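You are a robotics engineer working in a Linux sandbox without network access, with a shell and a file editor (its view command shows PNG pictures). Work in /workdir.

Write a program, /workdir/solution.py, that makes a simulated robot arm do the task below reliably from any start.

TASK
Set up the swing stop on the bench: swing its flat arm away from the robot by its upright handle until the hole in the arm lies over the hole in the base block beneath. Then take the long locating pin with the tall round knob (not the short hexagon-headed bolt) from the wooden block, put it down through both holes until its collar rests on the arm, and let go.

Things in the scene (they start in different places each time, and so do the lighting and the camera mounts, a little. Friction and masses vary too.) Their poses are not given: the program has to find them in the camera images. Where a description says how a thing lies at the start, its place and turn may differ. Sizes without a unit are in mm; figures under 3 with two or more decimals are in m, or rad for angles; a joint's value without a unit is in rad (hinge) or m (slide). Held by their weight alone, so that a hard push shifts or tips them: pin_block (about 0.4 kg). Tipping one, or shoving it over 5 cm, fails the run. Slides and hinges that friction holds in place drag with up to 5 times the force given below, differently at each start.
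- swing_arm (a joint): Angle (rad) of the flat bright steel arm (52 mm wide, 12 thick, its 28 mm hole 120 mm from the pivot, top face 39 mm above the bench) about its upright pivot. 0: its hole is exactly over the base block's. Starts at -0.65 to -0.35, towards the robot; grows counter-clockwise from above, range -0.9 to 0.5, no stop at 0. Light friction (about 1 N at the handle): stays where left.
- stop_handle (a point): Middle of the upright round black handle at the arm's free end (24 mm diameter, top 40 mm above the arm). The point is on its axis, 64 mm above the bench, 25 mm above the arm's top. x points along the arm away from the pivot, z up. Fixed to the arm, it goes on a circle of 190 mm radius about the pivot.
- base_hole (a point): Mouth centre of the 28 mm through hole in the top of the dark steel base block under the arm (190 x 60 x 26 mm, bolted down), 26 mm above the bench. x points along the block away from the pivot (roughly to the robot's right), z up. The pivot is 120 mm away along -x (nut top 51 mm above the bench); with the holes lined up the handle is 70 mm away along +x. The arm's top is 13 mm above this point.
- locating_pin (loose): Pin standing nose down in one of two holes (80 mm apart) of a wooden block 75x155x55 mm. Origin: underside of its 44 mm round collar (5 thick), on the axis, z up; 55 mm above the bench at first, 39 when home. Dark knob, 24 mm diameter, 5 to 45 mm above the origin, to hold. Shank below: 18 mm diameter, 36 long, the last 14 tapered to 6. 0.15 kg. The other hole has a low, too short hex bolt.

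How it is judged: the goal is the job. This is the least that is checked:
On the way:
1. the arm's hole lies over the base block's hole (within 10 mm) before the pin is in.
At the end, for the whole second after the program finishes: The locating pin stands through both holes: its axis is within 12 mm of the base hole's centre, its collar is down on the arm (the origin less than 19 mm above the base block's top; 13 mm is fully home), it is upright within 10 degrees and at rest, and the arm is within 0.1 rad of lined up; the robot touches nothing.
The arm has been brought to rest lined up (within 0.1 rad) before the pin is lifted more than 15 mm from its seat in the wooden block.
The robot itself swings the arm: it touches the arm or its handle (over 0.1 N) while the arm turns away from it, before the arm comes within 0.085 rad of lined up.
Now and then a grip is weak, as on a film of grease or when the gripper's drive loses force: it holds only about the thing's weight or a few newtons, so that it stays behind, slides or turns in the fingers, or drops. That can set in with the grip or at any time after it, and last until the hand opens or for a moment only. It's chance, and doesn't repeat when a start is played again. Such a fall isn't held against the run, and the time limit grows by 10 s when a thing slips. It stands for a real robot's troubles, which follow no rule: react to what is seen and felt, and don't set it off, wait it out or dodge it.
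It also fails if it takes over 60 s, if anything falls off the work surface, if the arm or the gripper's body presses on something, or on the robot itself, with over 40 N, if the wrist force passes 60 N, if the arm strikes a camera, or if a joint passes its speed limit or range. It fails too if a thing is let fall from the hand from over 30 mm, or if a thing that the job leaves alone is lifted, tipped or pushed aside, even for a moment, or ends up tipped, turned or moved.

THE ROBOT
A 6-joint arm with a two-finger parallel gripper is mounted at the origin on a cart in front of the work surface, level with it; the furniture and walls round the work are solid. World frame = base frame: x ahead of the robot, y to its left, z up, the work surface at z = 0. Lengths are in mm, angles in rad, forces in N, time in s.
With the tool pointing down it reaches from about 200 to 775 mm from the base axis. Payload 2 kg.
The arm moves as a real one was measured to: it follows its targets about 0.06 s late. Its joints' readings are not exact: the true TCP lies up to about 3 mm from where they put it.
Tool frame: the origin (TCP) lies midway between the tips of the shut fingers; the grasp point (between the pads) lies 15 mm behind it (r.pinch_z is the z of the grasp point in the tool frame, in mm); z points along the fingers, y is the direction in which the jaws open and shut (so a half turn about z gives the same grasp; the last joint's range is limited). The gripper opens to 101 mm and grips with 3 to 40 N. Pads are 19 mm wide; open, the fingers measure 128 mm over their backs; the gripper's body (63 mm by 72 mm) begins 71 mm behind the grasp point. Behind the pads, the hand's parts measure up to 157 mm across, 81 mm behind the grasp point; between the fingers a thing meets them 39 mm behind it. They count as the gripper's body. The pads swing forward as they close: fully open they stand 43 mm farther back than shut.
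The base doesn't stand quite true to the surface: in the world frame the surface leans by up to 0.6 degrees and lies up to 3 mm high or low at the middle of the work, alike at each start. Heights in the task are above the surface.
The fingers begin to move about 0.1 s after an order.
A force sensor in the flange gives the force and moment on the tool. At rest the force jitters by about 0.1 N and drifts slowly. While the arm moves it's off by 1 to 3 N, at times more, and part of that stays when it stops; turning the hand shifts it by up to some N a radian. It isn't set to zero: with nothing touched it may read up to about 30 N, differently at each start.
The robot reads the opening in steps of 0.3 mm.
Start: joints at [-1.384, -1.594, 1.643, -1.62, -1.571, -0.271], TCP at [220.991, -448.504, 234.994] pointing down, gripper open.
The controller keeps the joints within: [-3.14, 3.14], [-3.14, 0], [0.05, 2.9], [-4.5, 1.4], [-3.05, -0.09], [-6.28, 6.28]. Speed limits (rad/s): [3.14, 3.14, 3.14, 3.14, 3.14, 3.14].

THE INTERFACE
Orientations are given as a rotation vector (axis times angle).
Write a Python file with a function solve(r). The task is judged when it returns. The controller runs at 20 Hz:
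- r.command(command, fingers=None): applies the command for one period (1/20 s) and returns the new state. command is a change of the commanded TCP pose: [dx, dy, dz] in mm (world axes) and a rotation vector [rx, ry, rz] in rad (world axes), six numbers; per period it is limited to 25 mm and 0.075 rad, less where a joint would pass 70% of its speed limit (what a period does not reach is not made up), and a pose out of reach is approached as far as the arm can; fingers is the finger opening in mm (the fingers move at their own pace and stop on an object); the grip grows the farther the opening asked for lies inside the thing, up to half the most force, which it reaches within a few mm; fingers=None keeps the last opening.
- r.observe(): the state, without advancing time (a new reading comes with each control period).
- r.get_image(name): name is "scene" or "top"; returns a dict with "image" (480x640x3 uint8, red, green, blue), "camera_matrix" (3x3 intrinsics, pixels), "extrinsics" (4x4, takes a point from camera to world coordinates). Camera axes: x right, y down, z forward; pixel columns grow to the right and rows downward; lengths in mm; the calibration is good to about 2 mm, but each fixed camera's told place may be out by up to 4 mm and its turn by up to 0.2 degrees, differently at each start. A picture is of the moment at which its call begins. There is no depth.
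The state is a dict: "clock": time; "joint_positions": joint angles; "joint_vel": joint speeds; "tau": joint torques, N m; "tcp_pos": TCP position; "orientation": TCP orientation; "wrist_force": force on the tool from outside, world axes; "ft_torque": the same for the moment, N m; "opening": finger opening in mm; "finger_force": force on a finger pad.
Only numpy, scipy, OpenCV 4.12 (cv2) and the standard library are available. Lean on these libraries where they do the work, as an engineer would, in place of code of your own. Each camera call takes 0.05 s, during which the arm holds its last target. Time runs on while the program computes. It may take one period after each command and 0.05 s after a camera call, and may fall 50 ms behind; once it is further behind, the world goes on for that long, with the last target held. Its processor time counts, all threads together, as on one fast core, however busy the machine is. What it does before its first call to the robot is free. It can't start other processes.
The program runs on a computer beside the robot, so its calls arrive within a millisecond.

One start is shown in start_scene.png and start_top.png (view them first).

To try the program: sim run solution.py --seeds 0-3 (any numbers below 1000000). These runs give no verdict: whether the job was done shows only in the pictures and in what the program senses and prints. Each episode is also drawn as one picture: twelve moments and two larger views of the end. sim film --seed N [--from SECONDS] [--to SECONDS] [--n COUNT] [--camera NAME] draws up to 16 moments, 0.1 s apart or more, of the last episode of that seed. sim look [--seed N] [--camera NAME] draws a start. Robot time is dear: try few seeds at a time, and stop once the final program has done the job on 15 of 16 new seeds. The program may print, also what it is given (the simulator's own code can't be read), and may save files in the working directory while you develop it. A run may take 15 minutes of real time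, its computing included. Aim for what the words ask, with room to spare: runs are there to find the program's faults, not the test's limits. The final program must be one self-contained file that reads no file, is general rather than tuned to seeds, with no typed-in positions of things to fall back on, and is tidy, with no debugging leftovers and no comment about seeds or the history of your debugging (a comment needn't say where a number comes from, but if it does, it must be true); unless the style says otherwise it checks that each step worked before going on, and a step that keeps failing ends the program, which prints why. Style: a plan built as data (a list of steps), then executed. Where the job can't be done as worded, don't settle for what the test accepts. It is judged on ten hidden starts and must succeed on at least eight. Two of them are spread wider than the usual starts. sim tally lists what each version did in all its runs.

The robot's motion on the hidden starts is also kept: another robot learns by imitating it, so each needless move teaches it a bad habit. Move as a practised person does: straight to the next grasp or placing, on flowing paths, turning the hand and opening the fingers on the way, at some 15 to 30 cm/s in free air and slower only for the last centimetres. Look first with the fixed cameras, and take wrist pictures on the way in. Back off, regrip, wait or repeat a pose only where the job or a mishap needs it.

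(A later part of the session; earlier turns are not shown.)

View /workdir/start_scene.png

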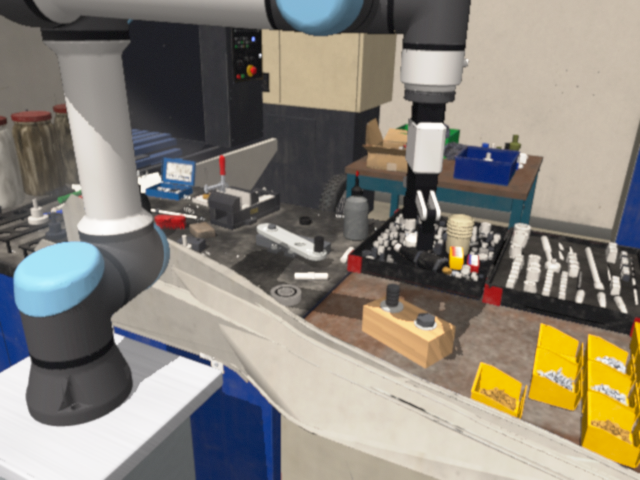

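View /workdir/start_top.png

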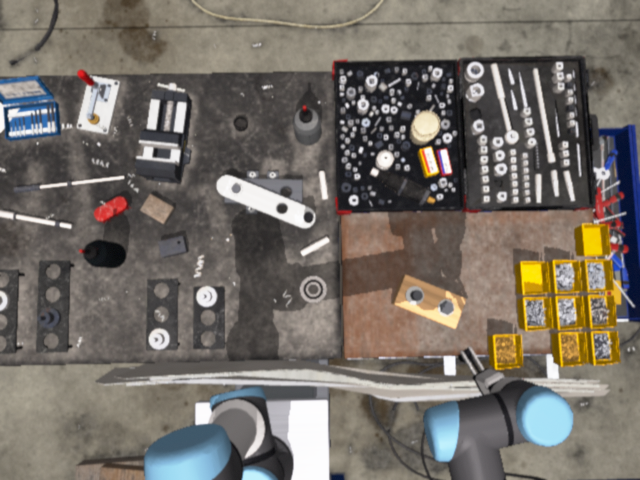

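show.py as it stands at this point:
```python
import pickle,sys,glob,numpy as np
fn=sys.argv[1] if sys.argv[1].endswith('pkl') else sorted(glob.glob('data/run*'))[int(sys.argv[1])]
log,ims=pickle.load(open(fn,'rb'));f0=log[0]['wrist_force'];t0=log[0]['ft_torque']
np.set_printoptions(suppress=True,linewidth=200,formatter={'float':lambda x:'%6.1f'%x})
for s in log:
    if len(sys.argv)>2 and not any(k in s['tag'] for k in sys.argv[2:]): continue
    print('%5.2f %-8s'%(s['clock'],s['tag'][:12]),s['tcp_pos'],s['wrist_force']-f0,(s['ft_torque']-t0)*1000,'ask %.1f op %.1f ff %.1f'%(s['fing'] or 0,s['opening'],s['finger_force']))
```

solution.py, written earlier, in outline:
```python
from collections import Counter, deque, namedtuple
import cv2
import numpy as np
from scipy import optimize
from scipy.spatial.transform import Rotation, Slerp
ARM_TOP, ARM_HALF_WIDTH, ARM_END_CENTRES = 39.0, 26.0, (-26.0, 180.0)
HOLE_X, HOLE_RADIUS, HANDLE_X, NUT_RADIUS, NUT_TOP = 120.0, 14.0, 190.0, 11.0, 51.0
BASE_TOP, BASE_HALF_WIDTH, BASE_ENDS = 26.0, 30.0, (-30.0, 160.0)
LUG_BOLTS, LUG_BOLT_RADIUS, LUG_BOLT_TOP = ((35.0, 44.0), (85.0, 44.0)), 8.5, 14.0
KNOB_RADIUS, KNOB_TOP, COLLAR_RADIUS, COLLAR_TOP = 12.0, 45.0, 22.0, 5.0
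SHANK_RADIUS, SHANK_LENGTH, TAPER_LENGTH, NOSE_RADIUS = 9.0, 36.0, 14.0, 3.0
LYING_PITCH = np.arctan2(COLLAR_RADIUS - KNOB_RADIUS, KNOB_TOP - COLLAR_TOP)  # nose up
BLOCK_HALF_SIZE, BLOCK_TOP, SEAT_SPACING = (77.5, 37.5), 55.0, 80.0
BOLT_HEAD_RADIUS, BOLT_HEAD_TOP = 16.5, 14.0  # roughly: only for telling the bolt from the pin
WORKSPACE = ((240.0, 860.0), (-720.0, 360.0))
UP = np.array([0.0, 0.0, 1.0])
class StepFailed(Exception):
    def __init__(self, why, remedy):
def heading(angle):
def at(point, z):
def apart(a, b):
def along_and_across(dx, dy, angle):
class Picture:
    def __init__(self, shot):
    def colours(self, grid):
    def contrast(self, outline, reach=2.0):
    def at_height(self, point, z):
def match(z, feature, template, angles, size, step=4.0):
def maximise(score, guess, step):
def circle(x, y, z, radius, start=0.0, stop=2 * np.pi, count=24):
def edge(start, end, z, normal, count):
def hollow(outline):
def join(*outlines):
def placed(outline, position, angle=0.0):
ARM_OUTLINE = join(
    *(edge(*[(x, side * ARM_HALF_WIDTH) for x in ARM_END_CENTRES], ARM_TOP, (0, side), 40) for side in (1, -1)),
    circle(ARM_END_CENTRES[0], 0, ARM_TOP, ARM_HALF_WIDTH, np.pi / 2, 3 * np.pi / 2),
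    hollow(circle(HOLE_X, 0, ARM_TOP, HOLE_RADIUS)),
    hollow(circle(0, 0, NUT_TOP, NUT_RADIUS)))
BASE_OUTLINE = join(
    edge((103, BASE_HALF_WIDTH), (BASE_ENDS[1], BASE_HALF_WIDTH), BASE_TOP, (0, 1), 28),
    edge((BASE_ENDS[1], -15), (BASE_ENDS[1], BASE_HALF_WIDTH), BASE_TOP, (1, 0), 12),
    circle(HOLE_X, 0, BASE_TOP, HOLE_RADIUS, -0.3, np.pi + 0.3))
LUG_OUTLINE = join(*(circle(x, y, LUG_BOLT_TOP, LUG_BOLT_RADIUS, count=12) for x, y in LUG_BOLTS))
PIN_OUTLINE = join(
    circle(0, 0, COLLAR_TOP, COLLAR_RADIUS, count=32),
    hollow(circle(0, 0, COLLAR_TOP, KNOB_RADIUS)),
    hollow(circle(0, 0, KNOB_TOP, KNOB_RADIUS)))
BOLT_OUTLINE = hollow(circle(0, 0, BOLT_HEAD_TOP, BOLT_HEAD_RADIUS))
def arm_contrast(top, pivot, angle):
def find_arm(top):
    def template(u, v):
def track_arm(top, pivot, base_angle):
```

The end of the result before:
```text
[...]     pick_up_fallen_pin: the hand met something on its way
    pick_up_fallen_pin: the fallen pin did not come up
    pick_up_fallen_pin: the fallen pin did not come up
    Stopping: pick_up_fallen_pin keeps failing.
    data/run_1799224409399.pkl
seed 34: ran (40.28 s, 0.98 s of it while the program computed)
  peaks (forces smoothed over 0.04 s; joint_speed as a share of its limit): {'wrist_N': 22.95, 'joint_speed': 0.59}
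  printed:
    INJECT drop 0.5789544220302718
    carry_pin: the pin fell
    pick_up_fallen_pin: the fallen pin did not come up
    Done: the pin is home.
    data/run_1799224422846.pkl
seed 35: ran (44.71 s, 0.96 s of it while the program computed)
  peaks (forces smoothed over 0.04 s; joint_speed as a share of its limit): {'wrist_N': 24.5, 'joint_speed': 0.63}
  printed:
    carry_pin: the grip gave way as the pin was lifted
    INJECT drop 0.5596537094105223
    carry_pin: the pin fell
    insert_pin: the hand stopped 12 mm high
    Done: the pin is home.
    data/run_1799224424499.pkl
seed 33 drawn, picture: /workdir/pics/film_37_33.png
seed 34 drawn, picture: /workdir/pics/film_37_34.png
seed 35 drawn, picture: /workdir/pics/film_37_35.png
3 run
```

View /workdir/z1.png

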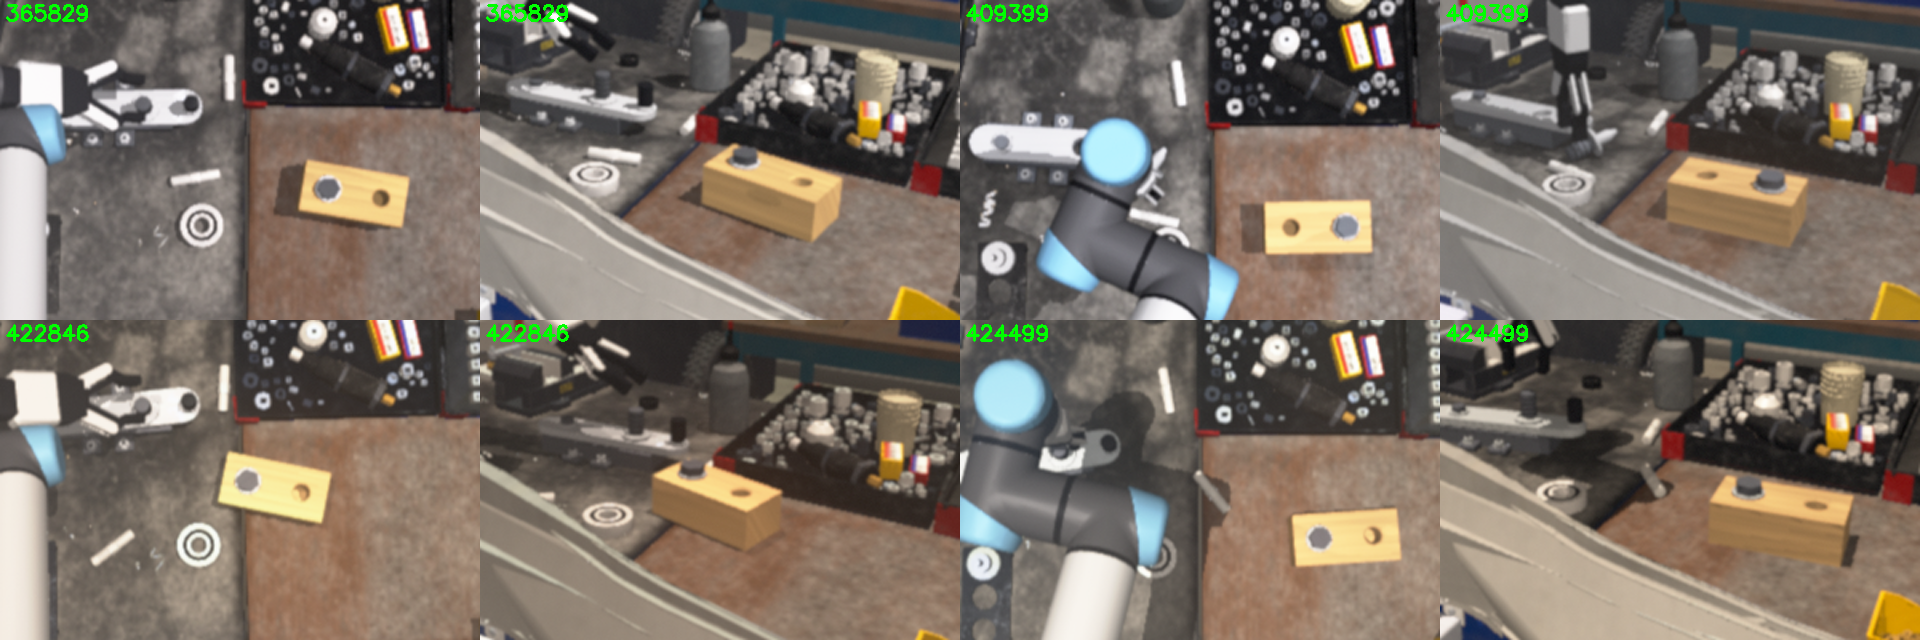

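```bash
cd /workdir; cat > lv.py <<'E'
from solution import *
import pickle,sys
rows=[]
for fn in sys.argv[1:]:
  log,ims=pickle.load(open(fn,'rb'));o=[]
  for d in ims[2:-2]:
    top=Picture(d);org,ang,sc=find_lying_pin(top,[Picture(ims[0]),Picture(ims[1])],np.array([200,-500,22.]));print(org,ang,sc)
    U,V=np.meshgrid(np.arange(-100,100,.4),np.arange(-100,100,.4));im=top.colours(org+U[...,None]*heading(ang)-V[...,None]*heading(ang+np.pi/2)).astype(np.uint8)[:,:,::-1].copy()
    cv2.rectangle(im,(138,220),(238,280),(0,0,255));o.append(im)
  rows.append(np.hstack((o+[o[0]*0]*3)[:3]))
cv2.imwrite('z1.png',np.vstack(rows))
E
python3 lv.py data/run_1799224409399.pkl data/run_1799224422846.pkl; python3 show.py data/run_1799224422846.pkl pick | awk '$1>15 && $1<20 && NR%2==0'; python3 show.py data/run_1799224409399.pkl pick | awk '$NF>0 && NR%3==0';python3 show.py data/run_1799224424499.pkl | awk '$1>7.3 && $1<10.6'
```

View /workdir/z1.png

```text
[ 537. -102.   22.] 5.6000000000000005 0.6377827
[ 537. -102.   22.] 5.6000000000000005 0.63522345
[ 537. -102.   22.] 5.6000000000000005 0.6338951
[ 459. -102.   22.] 5.4 0.7846048
[ 459. -105.   22.] 5.5 0.7988123
15.09 pick_up_fall [ 443.7  -79.8   60.0] [   0.7    0.7   -0.0] [ 169.9 -112.4   43.0] ask 42.0 op 42.1 ff 0.0
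15.19 pick_up_fall [ 443.7  -79.8   58.2] [   0.6    0.8    0.3] [ 173.6 -121.2   36.6] ask 42.0 op 42.1 ff 0.0
15.29 pick_up_fall [ 443.7  -79.8   56.4] [   0.4    0.6    0.2] [ 172.0 -121.5   37.6] ask 42.0 op 42.1 ff 0.0
15.39 pick_up_fall [ 443.7  -79.8   54.6] [   0.8    1.1    0.2] [ 176.1 -112.6   37.7] ask 42.0 op 42.1 ff 0.0
15.49 pick_up_fall [ 443.7  -79.8   52.8] [   0.5    0.7    0.1] [ 175.3 -112.8   44.4] ask 42.0 op 42.1 ff 0.0
15.59 pick_up_fall [ 443.7  -79.8   51.0] [   0.7    1.0   -0.5] [ 172.8 -104.9   46.6] ask 42.0 op 42.1 ff 0.0
15.69 pick_up_fall [ 443.7  -79.8   49.2] [   0.5    1.3   -0.1] [ 182.4 -109.8   47.1] ask 42.0 op 42.1 ff 0.0
15.79 pick_up_fall [ 443.7  -79.8   47.4] [   0.3    0.6    0.4] [ 182.0 -117.2   44.0] ask 42.0 op 42.1 ff 0.0
15.89 pick_up_fall [ 443.7  -79.8   45.6] [   0.3    1.0    0.1] [ 176.1 -118.8   42.2] ask 42.0 op 42.1 ff 0.0
15.99 pick_up_fall [ 443.7  -79.8   43.8] [   0.6    0.9   -0.1] [ 173.9 -108.9   46.3] ask 42.0 op 42.1 ff 0.0
16.09 pick_up_fall [ 443.7  -79.8   42.0] [   0.3    1.0    0.2] [ 174.3 -110.0   33.1] ask 42.0 op 42.1 ff 0.0
16.19 pick_up_fall [ 443.7  -79.8   40.2] [   0.3    0.6   -0.2] [ 178.8 -116.6   48.6] ask 42.0 op 42.1 ff 0.0
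16.29 pick_up_fall [ 443.7  -79.8   38.4] [   0.4    1.0   -0.3] [ 177.2 -116.5   38.8] ask 42.0 op 42.1 ff 0.0
16.39 pick_up_fall [ 443.7  -79.8   36.6] [   0.4    0.8    0.2] [ 170.9 -104.5   37.6] ask 42.0 op 42.1 ff 0.0
16.49 pick_up_fall [ 443.7  -79.8   34.8] [   0.6    1.2   -0.3] [ 180.8 -117.6   36.3] ask 42.0 op 42.1 ff 0.0
16.59 pick_up_fall [ 443.7  -79.8   33.0] [   0.4    1.0    0.2] [ 179.0 -110.7   46.8] ask 42.0 op 42.1 ff 0.0
16.69 pick_up_fall [ 443.7  -79.8   31.2] [   0.4    1.1    0.2] [ 170.4 -105.5   42.9] ask 42.0 op 42.1 ff 0.0
16.79 pick_up_fall [ 443.7  -79.8   29.4] [   0.4    1.3   -0.3] [ 176.3 -112.7   38.2] ask 42.0 op 42.1 ff 0.0
16.89 pick_up_fall [ 443.7  -79.8   27.6] [   0.9    1.5    0.1] [ 174.7 -114.9   39.3] ask 42.0 op 42.1 ff 0.0
16.99 pick_up_fall [ 443.7  -79.8   25.8] [   0.7    1.1    0.0] [ 175.5 -111.6   37.0] ask 42.0 op 42.1 ff 0.0
17.09 pick_up_fall [ 443.7  -79.8   24.0] [   0.5    1.1    0.2] [ 177.5 -112.8   41.3] ask 42.0 op 42.1 ff 0.0
17.19 pick_up_fall [ 443.7  -79.8   22.2] [   0.6    0.9   -0.1] [ 170.1 -115.6   41.9] ask 42.0 op 42.1 ff 0.0
17.29 pick_up_fall [ 443.7  -79.8   20.4] [   0.8    1.3    0.4] [ 177.1 -123.9   37.8] ask 42.0 op 42.1 ff 0.0
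17.39 pick_up_fall [ 443.7  -79.8   18.6] [   0.3    1.2    0.1] [ 178.4 -109.8   48.6] ask 42.0 op 42.1 ff 0.0
17.49 pick_up_fall [ 443.7  -79.8   16.8] [   0.1    1.1    0.0] [ 176.5 -115.3   39.1] ask 42.0 op 42.1 ff 0.0
17.59 pick_up_fall [ 443.7  -79.8   15.0] [   0.4    1.2    0.3] [ 179.5 -113.6   45.0] ask 42.0 op 42.1 ff 0.0
17.69 pick_up_fall [ 443.9  -79.9   13.9] [  -8.1    7.6   26.5] [1803.6 3231.8 -271.6] ask 42.0 op 42.1 ff 13.3
17.79 pick_up_fall [ 443.7  -79.8   15.1] [   0.7    0.7   -0.4] [ 172.8  -94.5   46.7] ask 42.0 op 42.1 ff 0.0
17.89 pick_up_fall [ 443.8  -79.9   17.1] [   0.2    1.4   -0.3] [ 177.1 -118.5   45.8] ask 39.6 op 42.1 ff 0.0
17.99 pick_up_fall [ 443.8  -79.9   17.2] [   0.2    1.3   -0.4] [ 183.8  -95.5   45.2] ask 34.6 op 39.7 ff 0.0
18.09 pick_up_fall [ 443.7  -79.8   17.1] [   0.4    1.2   -0.5] [ 166.4  -95.6   51.8] ask 29.6 op 34.8 ff 0.0
18.19 pick_up_fall [ 443.7  -79.8   17.1] [   0.4    1.2   -0.3] [ 175.6 -106.6   47.4] ask 24.6 op 29.7 ff 0.0
18.29 pick_up_fall [ 443.8  -79.8   17.1] [   0.6    1.0   -0.1] [ 165.6 -112.6   36.4] ask 19.6 op 24.8 ff 0.0
18.39 pick_up_fall [ 443.9  -79.9   17.3] [  -0.6    1.9    4.4] [ 418.8  204.4   43.3] ask 16.0 op 21.8 ff 17.9
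18.49 pick_up_fall [ 443.9  -79.9   17.3] [  -0.6    1.7    4.2] [ 397.4  156.9   47.1] ask 16.0 op 21.8 ff 17.9
18.59 pick_up_fall [ 443.6  -79.8   18.2] [   0.2    1.7   -1.5] [ 167.9 -100.6   35.1] ask 16.0 op 23.0 ff 3.6
18.69 pick_up_fall [ 443.5  -79.7   24.0] [   0.3    1.1    1.1] [ 318.4  -24.1   41.8] ask 16.0 op 18.8 ff 2.5
18.79 pick_up_fall [ 444.1  -80.0   29.8] [   0.3    1.4   -0.2] [ 162.1 -115.8   49.3] ask 42.0 op 16.1 ff 0.0
18.89 pick_up_fall [ 443.8  -79.9   29.7] [  -0.0    1.2   -0.4] [ 179.2  -98.4   47.6] ask 42.0 op 27.3 ff 0.0
14.98 pick_up_fall [ 548.6 -110.6   74.4] [   1.0    1.8   22.9] [1458.5 -837.1   -9.8] ask 42.0 op 42.4 ff 10.5
22.92 pick_up_fall [ 514.7  -84.0   36.0] [   0.4    0.7    5.8] [ 339.2 -133.3   -0.1] ask 42.0 op 42.1 ff 3.0
31.95 pick_up_fall [ 514.3  -83.9   35.8] [  -3.2    0.9   10.4] [ 614.6  622.3   76.7] ask 42.0 op 42.1 ff 5.0
 7.33 go_to_pin [ 444.6 -453.3  104.2] [  -1.0    3.3   -0.2] [ 161.9  -42.1   94.1] ask 50.0 op 50.0 ff 0.0
 7.38 go_to_pin [ 444.6 -453.3   96.7] [  -1.0    2.7    0.8] [ 192.4  -45.0   97.0] ask 50.0 op 50.0 ff 0.0
 7.43 go_to_pin [ 444.6 -453.3   89.3] [  -0.8    2.3    0.5] [ 194.7  -56.6   92.0] ask 50.0 op 50.0 ff 0.0
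 7.48 go_to_pin [ 444.6 -453.2   82.2] [  -0.7    2.8   -0.2] [ 204.8  -56.5   93.9] ask 50.0 op 50.0 ff 0.0
 7.53 go_to_pin [ 444.6 -453.1   76.2] [  -1.5    2.5   -0.9] [ 196.9  -53.9   98.3] ask 50.0 op 50.0 ff 0.0
 7.58 go_to_pin [ 444.5 -453.0   71.7] [  -0.5    2.2   -0.6] [ 203.7  -50.9  103.8] ask 50.0 op 50.0 ff 0.0
 7.63 go_to_pin [ 444.5 -453.0   69.0] [  -1.0    2.4   -0.8] [ 203.5  -38.0  107.8] ask 50.0 op 50.0 ff 0.0
 7.73 grip_pin [ 444.6 -453.1   67.7] [  -0.9    2.6    0.4] [ 206.0  -29.8  104.7] ask 47.5 op 50.0 ff 0.0
 7.78 grip_pin [ 444.6 -453.2   67.9] [  -1.1    2.7    0.5] [ 204.5  -36.5   98.2] ask 45.0 op 50.0 ff 0.0
 7.83 grip_pin [ 444.7 -453.2   68.0] [  -1.1    2.9    0.6] [ 205.3  -33.4   90.2] ask 42.5 op 47.6 ff 0.0
 7.88 grip_pin [ 444.7 -453.2   68.0] [  -0.8    2.9    0.5] [ 207.0  -45.5   93.6] ask 40.0 op 45.1 ff 0.0
 7.93 grip_pin [ 444.7 -453.2   68.0] [  -1.0    2.8    0.4] [ 217.3  -46.0   97.8] ask 37.5 op 42.7 ff 0.0
 7.98 grip_pin [ 444.7 -453.2   68.0] [  -1.0    2.6    0.4] [ 213.2  -39.8   98.5] ask 35.0 op 40.0 ff 0.0
 8.03 grip_pin [ 444.7 -453.2   68.0] [  -1.1    2.8    0.3] [ 204.4  -40.7   95.0] ask 32.5 op 37.6 ff 0.0
 8.08 grip_pin [ 444.7 -453.2   68.0] [  -0.9    2.7    0.2] [ 204.7  -38.7  107.3] ask 30.0 op 35.1 ff 0.0
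 8.13 grip_pin [ 444.7 -453.2   68.0] [  -1.2    2.9   -0.0] [ 209.4  -38.2   89.0] ask 27.5 op 32.7 ff 0.0
 8.18 grip_pin [ 444.7 -453.2   68.0] [  -0.9    2.7    0.4] [ 208.9  -37.1   94.8] ask 25.0 op 30.0 ff 0.0
 8.23 grip_pin [ 444.7 -453.2   68.0] [  -1.1    2.9    0.2] [ 208.9  -44.5   97.0] ask 22.5 op 27.6 ff 0.0
 8.28 grip_pin [ 444.7 -453.3   68.0] [  -1.5    2.6    0.0] [ 186.7   -1.6   99.8] ask 20.0 op 25.1 ff 0.0
 8.33 grip_pin [ 444.7 -453.4   68.2] [  -1.1    3.1    1.4] [ 221.1   -2.8   95.3] ask 17.5 op 23.3 ff 13.8
 8.38 grip_pin [ 444.8 -453.3   68.2] [  -1.0    2.6    1.9] [ 158.7  -45.9   95.4] ask 16.0 op 23.3 ff 17.6
 8.43 grip_pin [ 444.8 -453.2   68.2] [  -1.0    2.3    1.7] [  34.4 -101.9  104.8] ask 16.0 op 23.3 ff 17.6
 8.48 grip_pin [ 444.7 -453.1   68.2] [  -0.9    2.7    1.3] [ 115.6 -115.5   94.7] ask 16.0 op 23.3 ff 17.5
 8.53 carry_pin [ 444.6 -453.0   68.3] [  -1.1    2.7   -1.0] [ 209.5  -59.3  105.4] ask 16.0 op 23.6 ff 5.5
 8.58 carry_pin [ 444.5 -452.8   69.1] [  -1.0    2.7   -1.0] [ 166.9  -50.1   95.9] ask 16.0 op 23.9 ff 3.3
 8.63 carry_pin [ 444.5 -452.8   71.3] [  -0.9    2.6   -1.9] [ 153.4  -54.0   97.7] ask 16.0 op 23.9 ff 2.9
 8.68 carry_pin [ 444.6 -452.8   74.8] [  -1.0    2.9   -0.1] [ 278.0  -54.6   96.3] ask 16.0 op 23.9 ff 2.5
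 8.73 carry_pin [ 444.7 -453.0   77.5] [  -0.5    2.9    0.2] [ 261.9  -53.2   87.1] ask 16.0 op 23.9 ff 2.6
 8.78 carry_pin [ 444.8 -453.2   78.4] [  -1.0    3.2    1.9] [ 276.2  -33.7   94.8] ask 16.0 op 23.9 ff 2.7
 8.83 carry_pin [ 444.8 -453.2   76.7] [  -0.8    2.0    0.6] [ 111.4  -88.5   95.8] ask 16.0 op 23.9 ff 2.9
 8.88 carry_pin [ 444.7 -453.1   74.3] [  -1.5    1.9   -0.5] [ 140.7  -58.6  100.9] ask 16.0 op 23.9 ff 3.0
 8.93 carry_pin [ 444.6 -453.0   72.2] [  -1.3    2.1   -0.3] [ 146.1  -50.1  110.0] ask 16.0 op 23.9 ff 3.2
 8.98 carry_pin [ 444.6 -452.9   70.8] [  -1.4    2.2    0.7] [ 163.0  -49.9   87.1] ask 16.0 op 23.9 ff 3.3
 9.03 carry_pin [ 444.6 -452.9   69.6] [  -0.9    2.7    1.1] [ 207.3  -36.3   94.5] ask 16.0 op 23.9 ff 3.0
 9.08 carry_pin [ 444.6 -452.9   68.7] [  -0.6    2.9    1.0] [ 269.9  -28.6   96.5] ask 16.0 op 23.9 ff 2.9
 9.13 carry_pin [ 444.6 -452.9   68.0] [  -0.9    2.8    0.6] [ 167.5  -50.8   90.0] ask 50.0 op 23.9 ff 2.9
 9.18 carry_pin [ 444.6 -452.9   67.7] [  -1.1    2.7    0.7] [ 231.8  -17.3   93.1] ask 50.0 op 23.9 ff 2.9
 9.23 carry_pin [ 444.6 -452.9   67.7] [  -0.9    2.9    0.7] [ 208.3  -43.1  104.0] ask 50.0 op 28.8 ff 0.0
 9.28 carry_pin [ 444.6 -452.9   67.8] [  -0.9    2.9    0.7] [ 206.5  -40.6  102.7] ask 50.0 op 35.1 ff 0.0
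 9.33 go_to_pin [ 444.6 -452.9   67.8] [  -0.9    2.9    0.6] [ 213.9  -36.0   90.9] ask 50.0 op 41.5 ff 0.0
 9.38 grip_pin [ 444.6 -452.9   67.9] [  -1.2    2.9    0.7] [ 221.4  -29.2  100.0] ask 39.0 op 47.9 ff 0.0
 9.43 grip_pin [ 444.6 -453.0   68.0] [  -1.0    2.8    0.6] [ 216.7  -33.8   96.6] ask 36.5 op 50.0 ff 0.0
 9.48 grip_pin [ 444.6 -453.0   68.0] [  -0.8    2.8    0.5] [ 204.0  -41.2   99.1] ask 34.0 op 44.8 ff 0.0
 9.53 grip_pin [ 444.6 -453.0   68.0] [  -1.1    2.9    0.5] [ 209.2  -29.5   98.6] ask 31.5 op 38.8 ff 0.0
 9.58 grip_pin [ 444.6 -453.0   68.0] [  -0.9    3.0    0.5] [ 215.1  -41.2  101.4] ask 29.0 op 34.2 ff 0.0
 9.63 grip_pin [ 444.6 -453.0   68.0] [  -0.7    2.8    0.7] [ 215.9  -37.9   87.7] ask 26.5 op 31.5 ff 0.0
 9.68 grip_pin [ 444.6 -452.9   68.0] [  -0.9    2.7    0.6] [ 213.3  -33.5   99.1] ask 24.0 op 29.1 ff 0.0
 9.73 grip_pin [ 444.6 -453.0   68.0] [  -0.9    3.0    0.8] [ 209.0  -33.9   99.6] ask 21.5 op 26.7 ff 0.0
 9.78 grip_pin [ 444.6 -453.0   68.0] [  -0.9    3.0    1.0] [ 265.3  -32.9  101.2] ask 19.0 op 24.2 ff 0.1
 9.83 grip_pin [ 444.7 -453.0   68.2] [  -0.7    1.6    2.2] [ -14.2 -117.5  106.0] ask 16.0 op 23.0 ff 18.1
 9.88 grip_pin [ 444.6 -452.7   68.2] [  -1.0    2.1    2.1] [  41.8  -62.0   98.8] ask 16.0 op 23.0 ff 18.1
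 9.93 grip_pin [ 444.6 -452.5   68.2] [  -1.0    2.1    2.0] [  61.7  -57.0   95.6] ask 16.0 op 23.0 ff 18.1
 9.98 carry_pin [ 444.5 -452.3   68.3] [  -1.0    2.9   -1.6] [ 208.6  -42.7   95.7] ask 16.0 op 23.0 ff 17.8
10.03 carry_pin [ 444.4 -452.0   69.1] [  -0.7    2.5   -2.0] [ 211.8  -36.1  109.3] ask 16.0 op 23.0 ff 17.8
10.08 carry_pin [ 444.3 -451.9   71.2] [  -0.8    2.9   -2.5] [ 219.7  -41.4   99.8] ask 16.0 op 23.0 ff 17.8
10.13 carry_pin [ 444.3 -451.9   75.2] [  -1.1    2.8   -2.3] [ 211.3  -46.6   97.3] ask 16.0 op 23.0 ff 17.8
10.18 carry_pin [ 444.3 -451.9   80.9] [  -0.8    2.3   -2.3] [ 199.2  -57.9   99.7] ask 16.0 op 23.0 ff 17.8
10.23 carry_pin [ 444.3 -451.9   88.4] [  -1.0    2.6   -2.1] [ 206.9  -56.6   94.0] ask 16.0 op 23.0 ff 17.8
10.28 carry_pin [ 444.3 -451.9   97.6] [  -1.6    1.7   -2.8] [ 211.1  -48.1  102.0] ask 16.0 op 23.0 ff 17.8
10.33 carry_pin [ 444.3 -452.0  108.5] [  -1.0    2.2   -2.1] [ 195.1  -40.9  101.9] ask 16.0 op 23.0 ff 17.8
10.38 carry_pin [ 444.4 -452.1  120.5] [  -1.0    2.8   -0.8] [ 187.0  -62.4   99.9] ask 16.0 op 23.0 ff 17.8
10.43 carry_pin [ 444.6 -452.1  132.1] [  -1.1    1.7   -0.9] [ 115.1  -23.2   99.8] ask 16.0 op 23.0 ff 17.8
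10.48 carry_pin [ 444.8 -451.3  141.9] [  -1.2    1.9   -0.1] [  93.0  -20.5   92.7] ask 16.0 op 23.0 ff 17.8
10.53 carry_pin [ 445.4 -449.3  149.7] [  -1.0    2.8   -1.1] [  88.8  -23.9   87.7] ask 16.0 op 23.0 ff 17.8
10.58 carry_pin [ 446.2 -446.0  155.9] [  -2.0    1.7   -1.4] [  86.8  -11.5   98.8] ask 16.0 op 23.0 ff 17.8
```

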